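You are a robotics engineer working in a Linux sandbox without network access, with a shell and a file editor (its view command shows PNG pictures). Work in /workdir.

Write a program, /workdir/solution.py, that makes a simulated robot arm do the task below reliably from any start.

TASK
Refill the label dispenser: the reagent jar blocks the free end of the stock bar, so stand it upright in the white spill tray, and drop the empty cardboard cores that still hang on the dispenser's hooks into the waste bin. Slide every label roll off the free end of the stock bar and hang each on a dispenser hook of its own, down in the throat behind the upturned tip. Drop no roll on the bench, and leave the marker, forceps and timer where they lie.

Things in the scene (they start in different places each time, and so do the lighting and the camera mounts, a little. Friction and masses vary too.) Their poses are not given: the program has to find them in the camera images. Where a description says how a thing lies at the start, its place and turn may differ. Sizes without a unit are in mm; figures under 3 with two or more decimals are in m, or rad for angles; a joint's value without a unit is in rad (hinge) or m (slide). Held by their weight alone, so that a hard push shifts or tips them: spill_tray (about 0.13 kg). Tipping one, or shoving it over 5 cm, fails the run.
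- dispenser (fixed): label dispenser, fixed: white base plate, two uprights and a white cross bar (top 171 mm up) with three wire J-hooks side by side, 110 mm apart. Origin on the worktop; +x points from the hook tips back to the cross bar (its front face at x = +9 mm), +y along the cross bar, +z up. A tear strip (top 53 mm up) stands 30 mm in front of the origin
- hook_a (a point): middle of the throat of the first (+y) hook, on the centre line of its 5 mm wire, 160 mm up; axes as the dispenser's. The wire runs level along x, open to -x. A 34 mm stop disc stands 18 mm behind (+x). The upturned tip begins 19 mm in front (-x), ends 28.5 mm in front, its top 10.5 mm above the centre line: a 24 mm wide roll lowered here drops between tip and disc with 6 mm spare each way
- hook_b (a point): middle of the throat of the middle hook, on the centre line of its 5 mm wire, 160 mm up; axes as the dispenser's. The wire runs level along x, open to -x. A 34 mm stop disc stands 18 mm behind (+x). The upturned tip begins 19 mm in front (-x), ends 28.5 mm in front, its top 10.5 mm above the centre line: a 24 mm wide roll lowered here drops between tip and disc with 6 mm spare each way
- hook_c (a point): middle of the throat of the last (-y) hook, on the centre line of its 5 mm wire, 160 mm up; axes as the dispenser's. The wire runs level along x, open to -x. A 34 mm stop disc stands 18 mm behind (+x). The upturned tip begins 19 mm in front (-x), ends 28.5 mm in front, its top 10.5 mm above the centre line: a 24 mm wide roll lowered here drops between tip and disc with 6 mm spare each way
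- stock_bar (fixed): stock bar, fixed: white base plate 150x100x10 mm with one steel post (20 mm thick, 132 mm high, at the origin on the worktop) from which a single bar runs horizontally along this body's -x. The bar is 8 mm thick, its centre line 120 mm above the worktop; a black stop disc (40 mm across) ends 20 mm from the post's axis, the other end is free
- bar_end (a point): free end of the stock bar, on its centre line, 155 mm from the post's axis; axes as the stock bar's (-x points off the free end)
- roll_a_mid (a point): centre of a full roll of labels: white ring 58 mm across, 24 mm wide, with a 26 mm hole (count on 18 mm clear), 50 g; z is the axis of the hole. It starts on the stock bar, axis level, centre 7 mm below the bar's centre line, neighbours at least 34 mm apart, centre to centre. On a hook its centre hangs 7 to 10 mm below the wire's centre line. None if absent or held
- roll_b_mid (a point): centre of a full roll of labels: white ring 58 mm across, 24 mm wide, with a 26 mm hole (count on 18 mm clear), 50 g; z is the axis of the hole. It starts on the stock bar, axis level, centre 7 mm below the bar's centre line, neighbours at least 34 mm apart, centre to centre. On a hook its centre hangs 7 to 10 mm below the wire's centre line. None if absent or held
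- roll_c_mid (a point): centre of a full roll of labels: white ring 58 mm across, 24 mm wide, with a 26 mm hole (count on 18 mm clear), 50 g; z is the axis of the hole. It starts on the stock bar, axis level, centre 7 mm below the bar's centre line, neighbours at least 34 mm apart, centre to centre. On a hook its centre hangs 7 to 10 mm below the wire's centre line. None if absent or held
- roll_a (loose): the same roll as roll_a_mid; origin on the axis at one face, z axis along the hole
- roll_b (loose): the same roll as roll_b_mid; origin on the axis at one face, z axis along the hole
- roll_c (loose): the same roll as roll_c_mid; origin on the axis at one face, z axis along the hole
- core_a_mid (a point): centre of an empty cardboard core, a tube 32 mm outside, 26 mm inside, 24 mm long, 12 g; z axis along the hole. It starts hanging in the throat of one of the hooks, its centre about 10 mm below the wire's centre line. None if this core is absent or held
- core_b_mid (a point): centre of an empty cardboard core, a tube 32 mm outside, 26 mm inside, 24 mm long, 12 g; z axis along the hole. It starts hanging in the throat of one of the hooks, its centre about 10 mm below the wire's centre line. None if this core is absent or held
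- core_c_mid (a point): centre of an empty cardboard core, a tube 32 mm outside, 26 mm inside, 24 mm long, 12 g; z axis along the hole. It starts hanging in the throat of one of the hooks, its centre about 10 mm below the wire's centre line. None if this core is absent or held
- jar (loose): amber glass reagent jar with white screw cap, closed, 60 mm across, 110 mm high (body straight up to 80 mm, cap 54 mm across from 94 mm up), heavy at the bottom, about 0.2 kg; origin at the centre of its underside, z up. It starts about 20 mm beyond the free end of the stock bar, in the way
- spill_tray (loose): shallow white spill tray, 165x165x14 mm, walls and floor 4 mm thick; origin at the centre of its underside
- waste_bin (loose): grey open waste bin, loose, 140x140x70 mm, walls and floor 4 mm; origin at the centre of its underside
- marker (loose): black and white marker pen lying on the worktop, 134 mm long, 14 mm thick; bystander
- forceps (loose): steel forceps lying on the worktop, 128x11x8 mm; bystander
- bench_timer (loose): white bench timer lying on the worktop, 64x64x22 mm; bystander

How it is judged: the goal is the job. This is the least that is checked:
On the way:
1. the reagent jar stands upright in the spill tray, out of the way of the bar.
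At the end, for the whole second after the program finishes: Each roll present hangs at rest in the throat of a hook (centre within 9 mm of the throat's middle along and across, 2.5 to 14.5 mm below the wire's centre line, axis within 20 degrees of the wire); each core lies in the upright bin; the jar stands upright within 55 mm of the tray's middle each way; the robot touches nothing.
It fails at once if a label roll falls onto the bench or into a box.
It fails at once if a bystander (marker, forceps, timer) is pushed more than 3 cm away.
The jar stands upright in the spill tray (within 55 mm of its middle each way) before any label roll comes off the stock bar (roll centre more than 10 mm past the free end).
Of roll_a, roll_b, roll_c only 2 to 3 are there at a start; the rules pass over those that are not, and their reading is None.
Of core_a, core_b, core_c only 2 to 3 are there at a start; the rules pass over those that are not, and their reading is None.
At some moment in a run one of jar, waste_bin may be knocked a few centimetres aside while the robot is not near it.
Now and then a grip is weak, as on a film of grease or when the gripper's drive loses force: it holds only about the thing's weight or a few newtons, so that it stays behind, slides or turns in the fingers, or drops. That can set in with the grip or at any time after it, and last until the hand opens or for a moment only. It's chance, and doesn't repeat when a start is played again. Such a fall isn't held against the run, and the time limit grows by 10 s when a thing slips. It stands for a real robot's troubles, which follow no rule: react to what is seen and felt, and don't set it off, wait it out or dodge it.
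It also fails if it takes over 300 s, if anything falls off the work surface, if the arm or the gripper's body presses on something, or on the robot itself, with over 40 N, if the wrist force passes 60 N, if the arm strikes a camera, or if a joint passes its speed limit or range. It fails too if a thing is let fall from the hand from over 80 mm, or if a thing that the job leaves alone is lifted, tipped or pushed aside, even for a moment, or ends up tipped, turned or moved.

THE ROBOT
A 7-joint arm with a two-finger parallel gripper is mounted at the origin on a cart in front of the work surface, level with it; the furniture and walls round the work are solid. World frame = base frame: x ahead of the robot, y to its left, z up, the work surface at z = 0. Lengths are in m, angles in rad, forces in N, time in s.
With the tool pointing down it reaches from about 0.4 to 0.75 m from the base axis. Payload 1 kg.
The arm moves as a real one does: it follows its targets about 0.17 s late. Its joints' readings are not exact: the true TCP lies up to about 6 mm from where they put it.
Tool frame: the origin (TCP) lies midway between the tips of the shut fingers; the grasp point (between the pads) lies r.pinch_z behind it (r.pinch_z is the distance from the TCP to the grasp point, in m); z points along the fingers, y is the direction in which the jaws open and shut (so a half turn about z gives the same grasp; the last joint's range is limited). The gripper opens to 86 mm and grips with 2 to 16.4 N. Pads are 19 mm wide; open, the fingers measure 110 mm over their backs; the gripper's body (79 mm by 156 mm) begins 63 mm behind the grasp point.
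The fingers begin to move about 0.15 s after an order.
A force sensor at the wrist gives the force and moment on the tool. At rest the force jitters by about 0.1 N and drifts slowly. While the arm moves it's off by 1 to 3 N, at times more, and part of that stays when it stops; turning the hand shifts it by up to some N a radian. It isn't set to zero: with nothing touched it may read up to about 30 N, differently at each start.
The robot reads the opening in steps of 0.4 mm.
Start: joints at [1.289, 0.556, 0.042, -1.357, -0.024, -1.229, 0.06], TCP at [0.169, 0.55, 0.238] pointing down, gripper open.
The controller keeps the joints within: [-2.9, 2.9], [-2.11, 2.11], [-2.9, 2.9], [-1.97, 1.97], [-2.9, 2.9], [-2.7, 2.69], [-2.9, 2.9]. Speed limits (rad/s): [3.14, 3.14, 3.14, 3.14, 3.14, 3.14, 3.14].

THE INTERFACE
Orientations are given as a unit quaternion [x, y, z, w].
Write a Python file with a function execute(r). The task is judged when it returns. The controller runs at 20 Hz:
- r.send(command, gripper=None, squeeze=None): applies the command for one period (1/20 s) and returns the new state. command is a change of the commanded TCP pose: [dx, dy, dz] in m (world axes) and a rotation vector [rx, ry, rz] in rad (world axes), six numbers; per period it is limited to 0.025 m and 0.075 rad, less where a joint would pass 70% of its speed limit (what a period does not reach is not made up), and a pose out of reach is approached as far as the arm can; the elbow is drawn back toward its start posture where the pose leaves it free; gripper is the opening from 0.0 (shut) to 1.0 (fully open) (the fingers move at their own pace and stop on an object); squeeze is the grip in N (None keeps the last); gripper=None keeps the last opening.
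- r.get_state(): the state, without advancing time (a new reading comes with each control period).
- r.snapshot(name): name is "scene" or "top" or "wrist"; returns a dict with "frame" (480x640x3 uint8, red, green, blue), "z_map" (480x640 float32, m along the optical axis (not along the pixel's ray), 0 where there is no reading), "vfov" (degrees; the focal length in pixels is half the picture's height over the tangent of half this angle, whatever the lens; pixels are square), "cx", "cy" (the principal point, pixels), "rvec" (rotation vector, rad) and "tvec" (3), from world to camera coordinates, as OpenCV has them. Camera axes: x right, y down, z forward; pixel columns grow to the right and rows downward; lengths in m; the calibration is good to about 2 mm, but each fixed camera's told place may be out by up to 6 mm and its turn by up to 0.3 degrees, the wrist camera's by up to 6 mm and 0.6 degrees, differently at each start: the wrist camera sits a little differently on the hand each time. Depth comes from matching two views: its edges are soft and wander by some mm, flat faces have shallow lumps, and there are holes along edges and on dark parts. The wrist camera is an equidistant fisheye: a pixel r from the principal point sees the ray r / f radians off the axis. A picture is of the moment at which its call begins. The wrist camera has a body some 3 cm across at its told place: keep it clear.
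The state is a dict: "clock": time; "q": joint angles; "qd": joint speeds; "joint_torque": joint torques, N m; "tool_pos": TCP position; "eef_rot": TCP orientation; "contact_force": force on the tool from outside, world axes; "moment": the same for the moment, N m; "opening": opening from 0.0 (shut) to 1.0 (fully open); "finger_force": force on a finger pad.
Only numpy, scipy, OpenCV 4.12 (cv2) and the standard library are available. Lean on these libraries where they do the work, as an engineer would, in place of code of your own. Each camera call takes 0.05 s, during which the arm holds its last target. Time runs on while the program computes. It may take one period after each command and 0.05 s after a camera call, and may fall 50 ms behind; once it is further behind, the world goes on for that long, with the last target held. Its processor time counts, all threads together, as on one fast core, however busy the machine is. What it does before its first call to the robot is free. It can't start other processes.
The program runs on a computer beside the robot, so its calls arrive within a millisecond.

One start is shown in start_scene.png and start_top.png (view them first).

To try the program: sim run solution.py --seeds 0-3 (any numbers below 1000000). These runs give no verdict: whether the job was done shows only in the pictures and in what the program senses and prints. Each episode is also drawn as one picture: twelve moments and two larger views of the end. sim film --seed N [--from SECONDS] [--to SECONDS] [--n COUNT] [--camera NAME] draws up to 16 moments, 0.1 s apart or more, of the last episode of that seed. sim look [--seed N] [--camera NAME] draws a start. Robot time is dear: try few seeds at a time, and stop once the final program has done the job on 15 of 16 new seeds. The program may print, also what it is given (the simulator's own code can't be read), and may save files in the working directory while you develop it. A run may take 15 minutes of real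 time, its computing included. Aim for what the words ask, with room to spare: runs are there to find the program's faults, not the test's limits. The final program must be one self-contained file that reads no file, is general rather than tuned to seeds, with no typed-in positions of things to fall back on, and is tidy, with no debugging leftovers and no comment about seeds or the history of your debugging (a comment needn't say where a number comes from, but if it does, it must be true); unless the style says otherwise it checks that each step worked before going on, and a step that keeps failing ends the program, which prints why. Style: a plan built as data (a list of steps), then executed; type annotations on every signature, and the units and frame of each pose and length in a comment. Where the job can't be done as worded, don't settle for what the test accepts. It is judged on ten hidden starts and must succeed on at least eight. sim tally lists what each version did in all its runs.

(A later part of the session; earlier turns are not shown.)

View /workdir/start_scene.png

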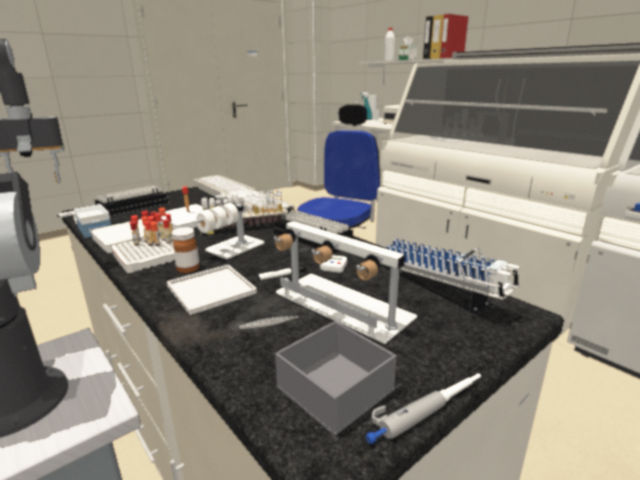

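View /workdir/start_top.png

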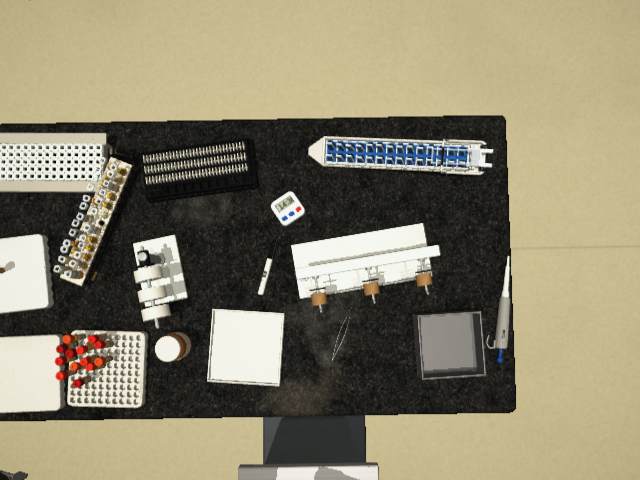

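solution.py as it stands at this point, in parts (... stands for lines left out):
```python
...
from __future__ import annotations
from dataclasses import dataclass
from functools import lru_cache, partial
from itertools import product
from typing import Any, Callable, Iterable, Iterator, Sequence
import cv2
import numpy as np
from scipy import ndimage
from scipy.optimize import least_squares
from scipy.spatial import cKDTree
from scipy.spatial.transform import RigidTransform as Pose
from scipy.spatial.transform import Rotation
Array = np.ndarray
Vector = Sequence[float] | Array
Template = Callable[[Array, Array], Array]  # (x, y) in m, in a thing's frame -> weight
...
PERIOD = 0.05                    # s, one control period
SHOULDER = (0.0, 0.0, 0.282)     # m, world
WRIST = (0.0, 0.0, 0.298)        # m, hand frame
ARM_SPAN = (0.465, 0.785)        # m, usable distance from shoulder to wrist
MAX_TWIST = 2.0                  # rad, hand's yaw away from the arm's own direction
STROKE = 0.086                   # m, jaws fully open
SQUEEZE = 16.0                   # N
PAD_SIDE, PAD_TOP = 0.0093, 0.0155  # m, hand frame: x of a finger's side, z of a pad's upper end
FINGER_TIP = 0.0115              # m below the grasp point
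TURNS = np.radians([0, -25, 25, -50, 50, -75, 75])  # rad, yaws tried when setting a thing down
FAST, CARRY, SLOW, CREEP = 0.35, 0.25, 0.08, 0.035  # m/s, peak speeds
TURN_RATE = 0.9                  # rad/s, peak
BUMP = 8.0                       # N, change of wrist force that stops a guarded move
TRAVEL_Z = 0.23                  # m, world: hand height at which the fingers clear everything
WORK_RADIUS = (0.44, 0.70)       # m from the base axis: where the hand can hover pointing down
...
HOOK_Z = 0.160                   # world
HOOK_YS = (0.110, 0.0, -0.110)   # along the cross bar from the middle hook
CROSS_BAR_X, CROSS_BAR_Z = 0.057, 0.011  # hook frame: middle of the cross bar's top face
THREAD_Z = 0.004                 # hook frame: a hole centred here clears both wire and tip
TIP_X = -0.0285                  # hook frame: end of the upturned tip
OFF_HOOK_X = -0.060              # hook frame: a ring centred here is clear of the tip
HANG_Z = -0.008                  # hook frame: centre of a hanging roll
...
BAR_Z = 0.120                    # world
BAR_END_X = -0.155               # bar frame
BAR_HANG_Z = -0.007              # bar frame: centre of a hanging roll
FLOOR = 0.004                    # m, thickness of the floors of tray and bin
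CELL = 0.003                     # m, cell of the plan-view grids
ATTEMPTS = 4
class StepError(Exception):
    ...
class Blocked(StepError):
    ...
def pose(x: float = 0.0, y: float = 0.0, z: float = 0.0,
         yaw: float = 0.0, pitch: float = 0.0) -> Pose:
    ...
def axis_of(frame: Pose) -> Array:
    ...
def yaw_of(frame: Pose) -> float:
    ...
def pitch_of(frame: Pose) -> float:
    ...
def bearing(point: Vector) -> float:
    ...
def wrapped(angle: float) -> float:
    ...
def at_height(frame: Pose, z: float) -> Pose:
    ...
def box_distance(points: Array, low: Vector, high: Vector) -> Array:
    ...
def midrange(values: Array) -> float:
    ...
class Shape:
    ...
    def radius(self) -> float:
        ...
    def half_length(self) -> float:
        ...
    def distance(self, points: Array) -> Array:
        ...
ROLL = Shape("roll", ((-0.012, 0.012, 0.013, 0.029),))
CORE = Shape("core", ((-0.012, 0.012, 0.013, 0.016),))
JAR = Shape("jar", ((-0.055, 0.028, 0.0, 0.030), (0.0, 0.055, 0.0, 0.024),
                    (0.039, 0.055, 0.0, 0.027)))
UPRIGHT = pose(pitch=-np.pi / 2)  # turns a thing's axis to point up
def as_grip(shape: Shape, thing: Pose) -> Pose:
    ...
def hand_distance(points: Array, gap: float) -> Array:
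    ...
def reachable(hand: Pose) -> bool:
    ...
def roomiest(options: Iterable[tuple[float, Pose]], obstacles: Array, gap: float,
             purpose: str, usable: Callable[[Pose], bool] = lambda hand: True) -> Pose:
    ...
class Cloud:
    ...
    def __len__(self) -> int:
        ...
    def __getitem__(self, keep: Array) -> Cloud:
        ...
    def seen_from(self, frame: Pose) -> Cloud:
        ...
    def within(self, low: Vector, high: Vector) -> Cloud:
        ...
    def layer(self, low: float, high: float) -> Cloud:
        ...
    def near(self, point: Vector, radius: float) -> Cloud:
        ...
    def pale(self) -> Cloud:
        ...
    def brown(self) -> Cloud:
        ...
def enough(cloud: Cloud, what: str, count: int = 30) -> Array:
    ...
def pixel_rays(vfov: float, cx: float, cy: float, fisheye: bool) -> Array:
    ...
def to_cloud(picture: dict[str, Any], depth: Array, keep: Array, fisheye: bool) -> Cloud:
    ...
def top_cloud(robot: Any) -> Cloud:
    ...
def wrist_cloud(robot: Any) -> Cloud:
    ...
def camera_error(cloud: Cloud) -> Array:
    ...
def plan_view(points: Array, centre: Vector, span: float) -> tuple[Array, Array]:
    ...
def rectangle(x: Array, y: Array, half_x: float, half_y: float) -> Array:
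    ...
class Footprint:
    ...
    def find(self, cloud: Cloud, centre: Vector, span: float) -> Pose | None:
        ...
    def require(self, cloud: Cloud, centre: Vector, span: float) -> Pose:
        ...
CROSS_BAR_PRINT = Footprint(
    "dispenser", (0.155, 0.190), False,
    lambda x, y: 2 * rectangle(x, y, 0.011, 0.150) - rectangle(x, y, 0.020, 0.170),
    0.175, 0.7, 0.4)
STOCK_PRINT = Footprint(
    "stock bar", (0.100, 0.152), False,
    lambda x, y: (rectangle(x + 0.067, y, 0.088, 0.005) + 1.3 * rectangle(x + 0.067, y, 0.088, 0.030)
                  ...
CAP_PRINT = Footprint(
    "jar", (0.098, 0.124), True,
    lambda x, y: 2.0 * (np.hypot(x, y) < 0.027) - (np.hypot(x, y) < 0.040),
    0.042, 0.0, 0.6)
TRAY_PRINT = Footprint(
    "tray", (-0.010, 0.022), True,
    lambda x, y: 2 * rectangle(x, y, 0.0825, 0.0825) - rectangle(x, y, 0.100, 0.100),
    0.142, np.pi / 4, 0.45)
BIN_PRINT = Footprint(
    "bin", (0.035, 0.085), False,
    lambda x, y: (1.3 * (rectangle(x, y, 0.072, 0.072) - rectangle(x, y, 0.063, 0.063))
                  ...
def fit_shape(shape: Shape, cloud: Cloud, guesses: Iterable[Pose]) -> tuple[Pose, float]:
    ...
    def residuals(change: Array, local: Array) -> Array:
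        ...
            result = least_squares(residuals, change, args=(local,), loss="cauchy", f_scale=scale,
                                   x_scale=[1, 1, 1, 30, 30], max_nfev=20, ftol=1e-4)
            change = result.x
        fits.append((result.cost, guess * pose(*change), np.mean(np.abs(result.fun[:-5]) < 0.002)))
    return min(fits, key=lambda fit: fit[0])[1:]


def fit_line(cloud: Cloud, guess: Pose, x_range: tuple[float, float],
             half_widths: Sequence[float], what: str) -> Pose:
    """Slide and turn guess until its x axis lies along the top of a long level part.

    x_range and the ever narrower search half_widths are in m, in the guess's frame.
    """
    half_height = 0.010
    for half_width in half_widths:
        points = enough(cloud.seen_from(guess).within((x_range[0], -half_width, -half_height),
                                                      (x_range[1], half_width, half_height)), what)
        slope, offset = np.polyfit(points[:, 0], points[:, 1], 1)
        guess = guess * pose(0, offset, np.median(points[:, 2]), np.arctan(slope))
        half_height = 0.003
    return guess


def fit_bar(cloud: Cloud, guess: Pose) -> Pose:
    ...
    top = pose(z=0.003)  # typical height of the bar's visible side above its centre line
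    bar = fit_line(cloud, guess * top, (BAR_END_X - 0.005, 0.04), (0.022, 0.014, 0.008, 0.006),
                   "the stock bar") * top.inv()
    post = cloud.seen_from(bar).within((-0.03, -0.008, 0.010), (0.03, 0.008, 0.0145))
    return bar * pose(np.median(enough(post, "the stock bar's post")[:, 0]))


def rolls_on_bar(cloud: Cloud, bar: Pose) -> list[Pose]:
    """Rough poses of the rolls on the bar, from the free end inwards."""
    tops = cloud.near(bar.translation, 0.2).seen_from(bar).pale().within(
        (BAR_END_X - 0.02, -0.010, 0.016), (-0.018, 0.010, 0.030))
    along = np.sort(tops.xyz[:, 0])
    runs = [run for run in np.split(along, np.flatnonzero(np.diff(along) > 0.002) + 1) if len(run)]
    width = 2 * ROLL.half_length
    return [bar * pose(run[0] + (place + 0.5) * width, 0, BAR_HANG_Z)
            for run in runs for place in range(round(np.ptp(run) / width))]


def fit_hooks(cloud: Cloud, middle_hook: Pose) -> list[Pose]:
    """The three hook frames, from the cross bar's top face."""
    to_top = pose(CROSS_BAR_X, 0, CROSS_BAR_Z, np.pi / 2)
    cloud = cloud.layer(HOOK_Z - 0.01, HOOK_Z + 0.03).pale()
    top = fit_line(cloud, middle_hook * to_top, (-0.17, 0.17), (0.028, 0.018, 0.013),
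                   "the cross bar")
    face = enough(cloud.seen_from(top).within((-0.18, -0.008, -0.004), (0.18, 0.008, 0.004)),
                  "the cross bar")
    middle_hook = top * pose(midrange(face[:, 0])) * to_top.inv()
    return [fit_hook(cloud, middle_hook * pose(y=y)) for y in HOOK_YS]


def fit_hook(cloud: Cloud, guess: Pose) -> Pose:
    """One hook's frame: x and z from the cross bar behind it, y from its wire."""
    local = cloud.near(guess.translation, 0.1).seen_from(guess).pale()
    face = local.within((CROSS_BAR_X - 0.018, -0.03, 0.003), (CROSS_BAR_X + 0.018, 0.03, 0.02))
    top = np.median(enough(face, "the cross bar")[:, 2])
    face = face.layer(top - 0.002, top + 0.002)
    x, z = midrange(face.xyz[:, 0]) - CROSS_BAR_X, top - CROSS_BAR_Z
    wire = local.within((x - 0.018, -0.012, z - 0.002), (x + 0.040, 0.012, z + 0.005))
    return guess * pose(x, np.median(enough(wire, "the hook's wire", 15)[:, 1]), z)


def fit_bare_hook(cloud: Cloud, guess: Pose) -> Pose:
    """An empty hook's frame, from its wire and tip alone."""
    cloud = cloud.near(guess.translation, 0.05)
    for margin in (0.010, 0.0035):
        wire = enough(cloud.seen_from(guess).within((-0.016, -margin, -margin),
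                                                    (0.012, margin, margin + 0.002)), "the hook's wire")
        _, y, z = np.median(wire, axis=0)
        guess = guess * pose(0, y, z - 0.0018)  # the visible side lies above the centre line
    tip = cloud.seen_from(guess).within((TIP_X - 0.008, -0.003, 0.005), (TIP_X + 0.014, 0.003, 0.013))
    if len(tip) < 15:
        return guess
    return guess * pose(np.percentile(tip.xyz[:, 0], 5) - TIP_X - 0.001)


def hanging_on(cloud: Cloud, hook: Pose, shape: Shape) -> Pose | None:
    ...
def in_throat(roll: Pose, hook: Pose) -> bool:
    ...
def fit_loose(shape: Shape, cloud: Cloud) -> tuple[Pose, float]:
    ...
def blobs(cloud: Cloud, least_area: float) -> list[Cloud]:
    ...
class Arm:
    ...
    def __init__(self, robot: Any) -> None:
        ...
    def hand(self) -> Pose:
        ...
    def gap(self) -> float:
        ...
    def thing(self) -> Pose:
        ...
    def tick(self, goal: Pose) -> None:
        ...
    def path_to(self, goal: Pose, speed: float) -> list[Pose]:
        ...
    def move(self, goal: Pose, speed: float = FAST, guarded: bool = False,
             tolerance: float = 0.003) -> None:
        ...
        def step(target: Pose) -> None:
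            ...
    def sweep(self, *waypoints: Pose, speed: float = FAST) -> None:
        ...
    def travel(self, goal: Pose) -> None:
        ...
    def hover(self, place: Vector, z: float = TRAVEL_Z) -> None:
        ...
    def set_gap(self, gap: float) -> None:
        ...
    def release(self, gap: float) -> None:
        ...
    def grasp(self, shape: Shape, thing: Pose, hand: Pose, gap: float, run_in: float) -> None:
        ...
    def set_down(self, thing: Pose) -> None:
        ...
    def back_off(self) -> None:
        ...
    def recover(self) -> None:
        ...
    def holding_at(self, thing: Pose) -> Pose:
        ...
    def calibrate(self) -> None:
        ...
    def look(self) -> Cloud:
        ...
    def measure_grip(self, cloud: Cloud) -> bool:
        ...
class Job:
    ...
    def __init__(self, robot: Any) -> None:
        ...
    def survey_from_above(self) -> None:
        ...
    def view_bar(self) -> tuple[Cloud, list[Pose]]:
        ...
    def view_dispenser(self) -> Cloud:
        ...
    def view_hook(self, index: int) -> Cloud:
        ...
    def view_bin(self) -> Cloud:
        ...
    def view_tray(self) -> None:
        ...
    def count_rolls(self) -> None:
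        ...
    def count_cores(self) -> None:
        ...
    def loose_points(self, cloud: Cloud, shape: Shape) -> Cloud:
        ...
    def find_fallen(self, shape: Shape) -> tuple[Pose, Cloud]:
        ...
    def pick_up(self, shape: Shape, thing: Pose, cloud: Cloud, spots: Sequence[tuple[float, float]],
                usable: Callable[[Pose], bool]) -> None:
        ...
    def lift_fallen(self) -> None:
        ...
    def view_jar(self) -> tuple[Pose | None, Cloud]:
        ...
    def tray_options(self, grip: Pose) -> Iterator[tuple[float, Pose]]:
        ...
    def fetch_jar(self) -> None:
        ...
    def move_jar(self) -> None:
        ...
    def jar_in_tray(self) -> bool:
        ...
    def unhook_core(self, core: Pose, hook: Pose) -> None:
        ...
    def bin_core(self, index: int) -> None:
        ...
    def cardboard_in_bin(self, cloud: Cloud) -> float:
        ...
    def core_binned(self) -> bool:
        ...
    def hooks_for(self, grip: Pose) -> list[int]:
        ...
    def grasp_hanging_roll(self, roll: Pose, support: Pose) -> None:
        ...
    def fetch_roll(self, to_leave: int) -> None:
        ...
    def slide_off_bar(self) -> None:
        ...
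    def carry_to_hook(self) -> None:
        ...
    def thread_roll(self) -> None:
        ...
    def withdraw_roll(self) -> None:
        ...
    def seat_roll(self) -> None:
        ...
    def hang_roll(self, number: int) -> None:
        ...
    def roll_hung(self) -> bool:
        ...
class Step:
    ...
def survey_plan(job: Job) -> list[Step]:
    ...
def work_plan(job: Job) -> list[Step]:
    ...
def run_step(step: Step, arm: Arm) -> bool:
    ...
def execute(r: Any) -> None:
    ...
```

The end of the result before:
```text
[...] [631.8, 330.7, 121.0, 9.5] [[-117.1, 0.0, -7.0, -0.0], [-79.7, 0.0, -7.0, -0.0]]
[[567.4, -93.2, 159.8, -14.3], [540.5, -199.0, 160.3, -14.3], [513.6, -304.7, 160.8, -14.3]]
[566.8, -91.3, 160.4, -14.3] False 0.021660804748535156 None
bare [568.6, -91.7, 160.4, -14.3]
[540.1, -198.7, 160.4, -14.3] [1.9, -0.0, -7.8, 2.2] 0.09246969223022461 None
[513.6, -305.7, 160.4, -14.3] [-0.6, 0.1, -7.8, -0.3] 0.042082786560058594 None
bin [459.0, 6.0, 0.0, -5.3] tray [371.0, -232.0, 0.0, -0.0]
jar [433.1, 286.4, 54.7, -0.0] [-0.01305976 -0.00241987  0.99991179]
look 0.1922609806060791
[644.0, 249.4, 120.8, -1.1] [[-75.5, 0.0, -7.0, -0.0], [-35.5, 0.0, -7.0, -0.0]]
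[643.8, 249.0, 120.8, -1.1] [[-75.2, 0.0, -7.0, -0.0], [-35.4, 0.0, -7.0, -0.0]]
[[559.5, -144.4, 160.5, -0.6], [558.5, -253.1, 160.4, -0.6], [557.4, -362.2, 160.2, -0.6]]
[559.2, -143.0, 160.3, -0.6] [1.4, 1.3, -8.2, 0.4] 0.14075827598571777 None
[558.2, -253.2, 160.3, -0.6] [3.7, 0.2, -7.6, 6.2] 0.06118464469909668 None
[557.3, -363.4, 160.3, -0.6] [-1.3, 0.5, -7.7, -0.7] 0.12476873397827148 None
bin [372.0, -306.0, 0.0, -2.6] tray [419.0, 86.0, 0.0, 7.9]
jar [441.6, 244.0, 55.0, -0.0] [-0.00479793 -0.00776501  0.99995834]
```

```bash
cd /workdir; cat >> t1.py <<'E'
rows=[]
for j,w in ((jobs[3],'w17'),(jobs[0],'w0')):
    c=L('stock_hi').seen_from(j.bar).layer(-.012,.03);C=cv2.cvtColor(c.hsv[None],cv2.COLOR_HSV2RGB)[0]
    k=abs(c.xyz[:,2]-.003)<.01
    rows.append(np.hstack([plot(c.xyz[k],C[k],(0,1),((-.19,.04),(-.04,.04))),plot(c.xyz,C,(0,2),((-.19,.04),(-.04,.04)))]))
cv2.imwrite('m.png',np.vstack(rows))
E
python3 t1.py >/dev/null
```

View /workdir/m.png

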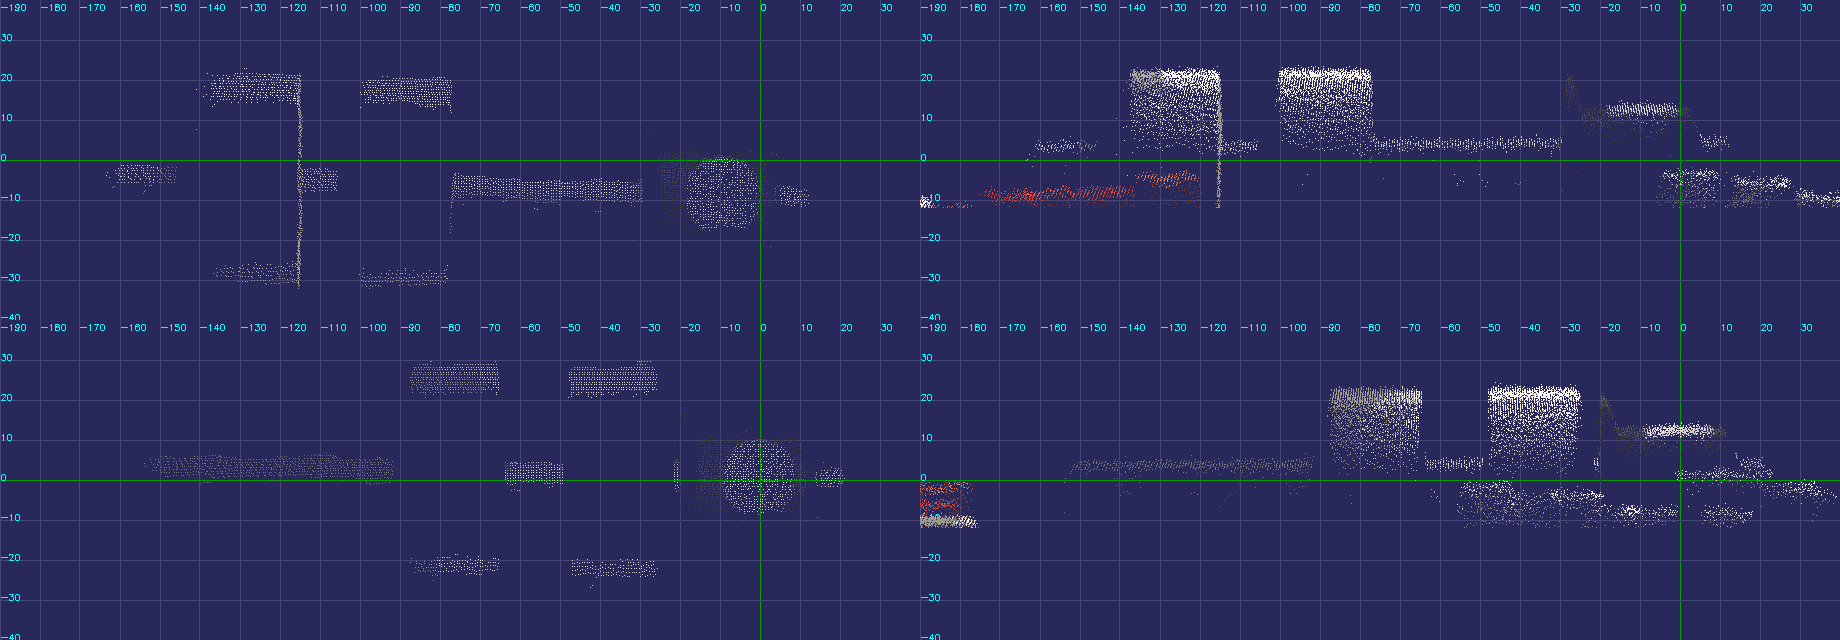

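```bash
cd /workdir; cat > ed.py <<'E'
class Ed:
    def __init__(s): s.s=open('solution.py').read()
    def rep(s,a,b):
        assert s.s.count(a)==1,(s.s.count(a),a)
        s.s=s.s.replace(a,b); return s
    def span(s,a,b,new):
        i=s.s.index(a);j=s.s.index(b,i+1);s.s=s.s[:i]+new+s.s[j:]; return s
    def save(s): open('solution.py','w').write(s.s)
E
python3 - <<'E'
from ed import Ed
e=Ed()
e.span("def fit_line(","def rolls_on_bar(",'''def fit_line(cloud: Cloud, guess: Pose, x_range: tuple[float, float], half_width: float,
             what: str) -> Pose:
    """Slide and turn guess until its x axis lies along the top of a long level part.

    x_range, in the guess's frame, and the part's half_width are in m.
    """
    points = enough(cloud.seen_from(guess).within((x_range[0], -0.035, -0.009),
                                                  (x_range[1], 0.035, 0.007)), what)
    x, y = np.unique(np.round(points[:, :2] / 0.002), axis=0).T * 0.002
    offset, slope = max(product(np.arange(-0.024, 0.025, 0.002), np.arange(-0.12, 0.13, 0.015)),
                        key=lambda line: np.sum(np.abs(y - line[0] - line[1] * x) < half_width))
    guess = guess * pose(0, offset, 0, np.arctan(slope))
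    for half_height in (0.008, 0.003, 0.003):
        points = enough(cloud.seen_from(guess).within(
            (x_range[0], -half_width - 0.002, -half_height),
            (x_range[1], half_width + 0.002, half_height)), what)
        slope, offset = np.polyfit(points[:, 0], points[:, 1], 1)
        guess = guess * pose(0, offset, np.median(points[:, 2]), np.arctan(slope))
    return guess


def fit_bar(cloud: Cloud, guess: Pose) -> Pose:
    """The stock bar's frame, from the bar's upper side and the top of the post."""
    cloud = cloud.layer(BAR_Z - 0.02, BAR_Z + 0.03).near(guess.translation, 0.2)
    top = pose(z=0.0035)  # typical height of the bar's visible side above its centre line
    bar = fit_line(cloud, guess * top, (BAR_END_X, 0.03), 0.004, "the stock bar") * top.inv()
    head = cloud.seen_from(bar).within((-0.03, -0.007, 0.010), (0.03, 0.007, 0.0145))
    enough(head, "the stock bar's post")
    post = head[head.hsv[:, 2] > 0.6 * np.percentile(head.hsv[:, 2], 75)]  # not its black collar
    return bar * pose(np.median(post.xyz[:, 0]))


''')
e.rep('''    cloud = cloud.layer(HOOK_Z - 0.01, HOOK_Z + 0.03).pale()
    top = fit_line(cloud, middle_hook * to_top, (-0.17, 0.17), (0.028, 0.018, 0.013),
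                   "the cross bar")
''','''    cloud = cloud.layer(HOOK_Z - 0.01, HOOK_Z + 0.03)
    top = fit_line(cloud, middle_hook * to_top, (-0.17, 0.17), 0.010, "the cross bar")
''')
e.rep("local = cloud.near(guess.translation, 0.1).seen_from(guess).pale()","local = cloud.near(guess.translation, 0.1).seen_from(guess)")
e.rep("local.within((x - 0.018, -0.012, z - 0.002)","local.within((x + 0.024, -0.012, z - 0.002)")
e.rep("- TIP_X - 0.001)","- TIP_X - 0.002)")
e.save()
E
python3 t1.py | tail -18
cat > dbg.py <<'E'
import sys; sys.path.insert(0,'/workdir')
import solution as S, numpy as np, pickle, traceback
def f(p): return np.round(np.r_[p.translation*1e3,np.degrees(S.yaw_of(p)),np.degrees(S.pitch_of(p))],1).tolist()
def patch(r):
    mg=S.Arm.measure_grip
    def measure(self,c):
        k=mg(self,c);print(f"      t={self.state['clock']:.1f} grip {self.held.name} {f(self.grip)} gap {self.gap*1e3:.1f} F {self.state['finger_force']:.1f}", 'SLIP' if k else '');return k
    S.Arm.measure_grip=measure
    it=S.in_throat
    def inth(roll,hook): print('      hung',f(hook.inv()*roll));return it(roll,hook)
    S.in_throat=inth
    fb=S.fit_bare_hook
    def bare(c,g): h=fb(c,g);print('      bare',f(g.inv()*h));return h
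    S.fit_bare_hook=bare
    cb=S.Job.cardboard_in_bin
    def card(self,c): a=cb(self,c);print('      card',round(a*1e6),f(self.bin));return a
    S.Job.cardboard_in_bin=card
    tk=S.Arm.tick; st={'low':False}
    def tick(self,g):
        tk(self,g); low=self.grip_gap is not None and self.state['finger_force']<12
        if low!=st['low']: print(f"      t={self.state['clock']:.2f} force {self.state['finger_force']:.1f} gap {self.gap*1e3:.1f}")
        st['low']=low
    S.Arm.tick=tick
def execute(r):
    patch(r); S.execute(r)
E
sim run dbg.py --seeds 2-3
```

```text
[631.7, 333.4, 120.5, 14.0] [[-117.4, 0.0, -7.0, -0.0], [-79.2, 0.0, -7.0, -0.0]]
[631.4, 333.7, 120.5, 14.1] [[-118.1, 0.0, -7.0, -0.0], [-79.4, 0.0, -7.0, -0.0]]
[[567.4, -93.1, 159.8, -14.3], [540.5, -199.0, 160.3, -14.3], [513.6, -304.6, 160.8, -14.3]]
[566.8, -91.4, 160.4, -14.3] False 0.01897597312927246 None
bare [567.6, -91.4, 160.4, -14.3]
[540.1, -198.7, 160.4, -14.3] [1.9, -0.1, -7.8, 2.3] 0.09334254264831543 None
[513.6, -305.7, 160.4, -14.3] [-0.6, 0.1, -7.8, -0.2] 0.05246686935424805 None
bin [459.0, 6.0, 0.0, -5.3] tray [371.0, -232.0, 0.0, -0.0]
jar [433.1, 286.4, 54.7, -0.0] [-0.01305976 -0.00241987  0.99991179]
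look 0.10366201400756836
[644.1, 249.4, 120.3, -1.1] [[-75.6, 0.0, -7.0, -0.0], [-35.5, 0.0, -7.0, -0.0]]
[643.8, 249.1, 120.3, -1.0] [[-75.3, 0.0, -7.0, -0.0], [-35.5, 0.0, -7.0, -0.0]]
[[559.5, -144.5, 160.5, -0.6], [558.5, -253.1, 160.4, -0.6], [557.4, -362.0, 160.2, -0.6]]
[559.2, -142.9, 160.3, -0.6] [1.4, 1.2, -8.2, 0.4] 0.06839299201965332 None
[558.2, -253.2, 160.3, -0.6] [3.7, 0.2, -7.6, 6.3] 0.03751039505004883 None
[557.3, -363.4, 160.3, -0.6] [-1.3, 0.5, -7.7, -0.7] 0.05513811111450195 None
bin [372.0, -306.0, 0.0, -2.6] tray [419.0, 86.0, 0.0, 7.9]
jar [441.6, 244.0, 55.0, -0.0] [-0.00479793 -0.00776501  0.99995834]
seed 2: ran (96.02 s, 2.48 s of it while the program computed)
  peaks (forces smoothed over 0.04 s; joint_speed as a share of its limit): {'wrist_N': 3.79, 'joint_speed': 0.24}
  printed:
       0.0 s  done: survey the bench
       3.6 s  done: count the rolls
       6.3 s  done: count the cores
       7.6 s  done: measure the tray
          t=16.0 grip jar [-0.7, 0.3, -12.4, -0.0, -90.8] gap 59.9 F 16.0 
          t=19.8 grip jar [-0.6, -0.2, -12.3, -0.0, -90.8] gap 59.9 F 16.0 
      24.7 s  done: stand the jar in the tray
          t=29.4 grip core [-1.9, 0.3, 0.2, -0.0, 0.2] gap 31.0 F 16.0 
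          card 0 [459.0, 6.0, 0.0, -5.3, 0.0]
          card 882 [458.5, 5.5, 0.0, -5.3, 0.0]
      36.5 s  done: bin the core from hook b
          t=41.6 grip core [0.6, -0.3, 0.7, 0.0, -0.4] gap 30.7 F 16.0 
          card 909 [461.0, 5.0, 0.0, -5.3, 0.0]
          card 1728 [460.5, 7.5, 0.0, -5.3, 0.0]
      49.1 s  done: bin the core from hook c
      52.0 s  done: see that the jar is still in the tray
          t=58.7 grip roll [-0.5, -0.2, 2.7, -0.0, 0.3] gap 57.7 F 15.9 
          t=59.7 grip roll [-0.5, -0.1, 2.7, -0.0, 0.4] gap 57.7 F 15.9 
          t=61.0 grip roll [-0.5, -0.0, 2.8, -0.0, 0.4] gap 57.7 F 15.9 
          t=66.2 grip roll [-0.5, 0.0, 2.8, 0.0, -0.0] gap 57.7 F 15.9 
          bare [-0.2, 0.1, 0.3, -0.0, -0.0]
          t=69.2 grip roll [-0.4, -0.0, 2.7, -0.0, 0.3] gap 57.7 F 15.9 
          hung [0.4, -1.2, -9.7, 2.2, 1.1]
      71.8 s  done: hang roll 1 of 2
          t=78.13 force 11.0 gap 57.7
          t=78.8 grip roll [-2.3, -0.1, 2.7, 0.0, -0.1] gap 57.7 F 10.5 
          t=80.5 grip roll [-2.4, -0.2, 2.8, -0.0, 0.1] gap 57.7 F 10.5 
          t=81.7 grip roll [-2.4, -0.1, 2.9, 0.0, -0.2] gap 57.7 F 10.5 
          t=81.97 force 16.0 gap 57.4
          t=86.1 grip roll [-2.4, -0.1, 1.2, -0.0, 0.4] gap 57.4 F 16.0 
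          bare [-0.1, 0.2, 0.4, -0.0, -0.0]
          t=87.0 grip roll [-2.4, -0.1, 1.2, -0.0, 0.4] gap 57.4 F 16.0 
          bare [0.2, 0.0, -0.0, -0.0, -0.0]
          t=89.9 grip roll [-2.2, -0.0, 1.1, -0.0, 0.1] gap 57.4 F 16.0 
          hung [0.5, -1.7, -9.6, 1.4, 1.1]
      92.4 s  done: hang roll 2 of 2
      94.7 s  done: see that the jar is still in the tray
    Finished: the dispenser is refilled.
seed 3: ran (110.67 s, 3.17 s of it while the program computed)
  peaks (forces smoothed over 0.04 s; joint_speed as a share of its limit): {'wrist_N': 4.66, 'joint_speed': 0.27}
  printed:
       0.0 s  done: survey the bench
       4.0 s  done: count the rolls
       6.7 s  done: count the cores
       9.0 s  done: measure the tray
          t=17.9 grip jar [2.0, 0.3, -12.7, -0.0, -95.6] gap 59.6 F 16.0 
          t=19.3 grip jar [1.9, 0.5, -12.7, -0.0, -95.6] gap 59.6 F 16.0 
      23.8 s  done: stand the jar in the tray
          t=28.8 grip core [0.0, 0.5, 1.2, 0.0, -1.1] gap 31.0 F 16.0 
          card 0 [375.0, -306.0, 0.0, -2.6, 0.0]
          card 810 [374.5, -303.5, 0.0, -5.3, 0.0]
      36.1 s  done: bin the core from hook a
          t=41.2 grip core [0.9, 0.5, 0.2, 0.0, -0.4] gap 30.7 F 16.0 
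          card 828 [359.0, -259.0, 0.0, -2.6, 0.0]
          card 1620 [358.5, -256.5, 0.0, -2.6, 0.0]
      48.7 s  done: bin the core from hook b
          t=53.8 grip core [0.6, 0.1, 0.4, 0.0, -0.1] gap 30.7 F 16.0 
          card 1620 [358.0, -257.0, 0.0, -2.6, 0.0]
          card 2457 [360.5, -257.5, 0.0, -2.6, 0.0]
      60.9 s  done: bin the core from hook c
      63.9 s  done: see that the jar is still in the tray
          t=69.2 grip roll [-1.0, 0.2, 2.6, -0.0, 0.8] gap 57.7 F 16.0 
          t=70.8 grip roll [-1.0, 0.1, 2.6, -0.0, 0.6] gap 57.7 F 16.0 
          t=72.0 grip roll [-1.0, 0.2, 2.7, -0.0, 0.7] gap 57.7 F 16.0 
          t=77.3 grip roll [-1.0, 0.2, 2.7, -0.0, 0.5] gap 57.7 F 16.0 
          bare [-0.0, -0.3, 0.4, -0.0, -0.0]
          t=80.2 grip roll [-1.0, 0.1, 2.6, -0.0, 0.8] gap 57.7 F 16.0 
          hung [0.8, -0.6, -9.5, 2.7, 0.3]
      82.7 s  done: hang roll 1 of 2
          t=89.8 grip roll [0.4, 0.2, 2.4, -0.0, 0.4] gap 57.7 F 15.9 
          t=92.2 grip roll [0.2, 0.1, 2.5, -0.0, 0.9] gap 57.7 F 15.9 
          t=93.3 grip roll [0.2, 0.2, 2.4, -0.0, 0.7] gap 57.7 F 15.9 
          t=93.45 force 9.0 gap 57.7
          t=93.55 force 16.0 gap 57.7
          t=97.8 grip roll [0.1, 0.2, -0.2, 0.0, -0.6] gap 57.7 F 16.0 
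          bare [-0.0, -0.4, 0.4, -0.0, -0.0]
          t=100.5 grip roll [0.1, 0.2, -0.1, 0.0, -0.4] gap 57.7 F 16.0 
          bare [0.2, 0.0, -0.0, -0.0, -0.0]
          t=103.5 grip roll [0.2, 0.1, -0.2, 0.0, -0.7] gap 57.7 F 16.0 
          hung [0.5, -1.4, -9.5, 2.5, 0.8]
     106.0 s  done: hang roll 2 of 2
     109.3 s  done: see that the jar is still in the tray
    Finished: the dispenser is refilled.
seed 2 drawn, picture: /workdir/pics/film_12_2.png
seed 3 drawn, picture: /workdir/pics/film_12_3.png
2 run
```

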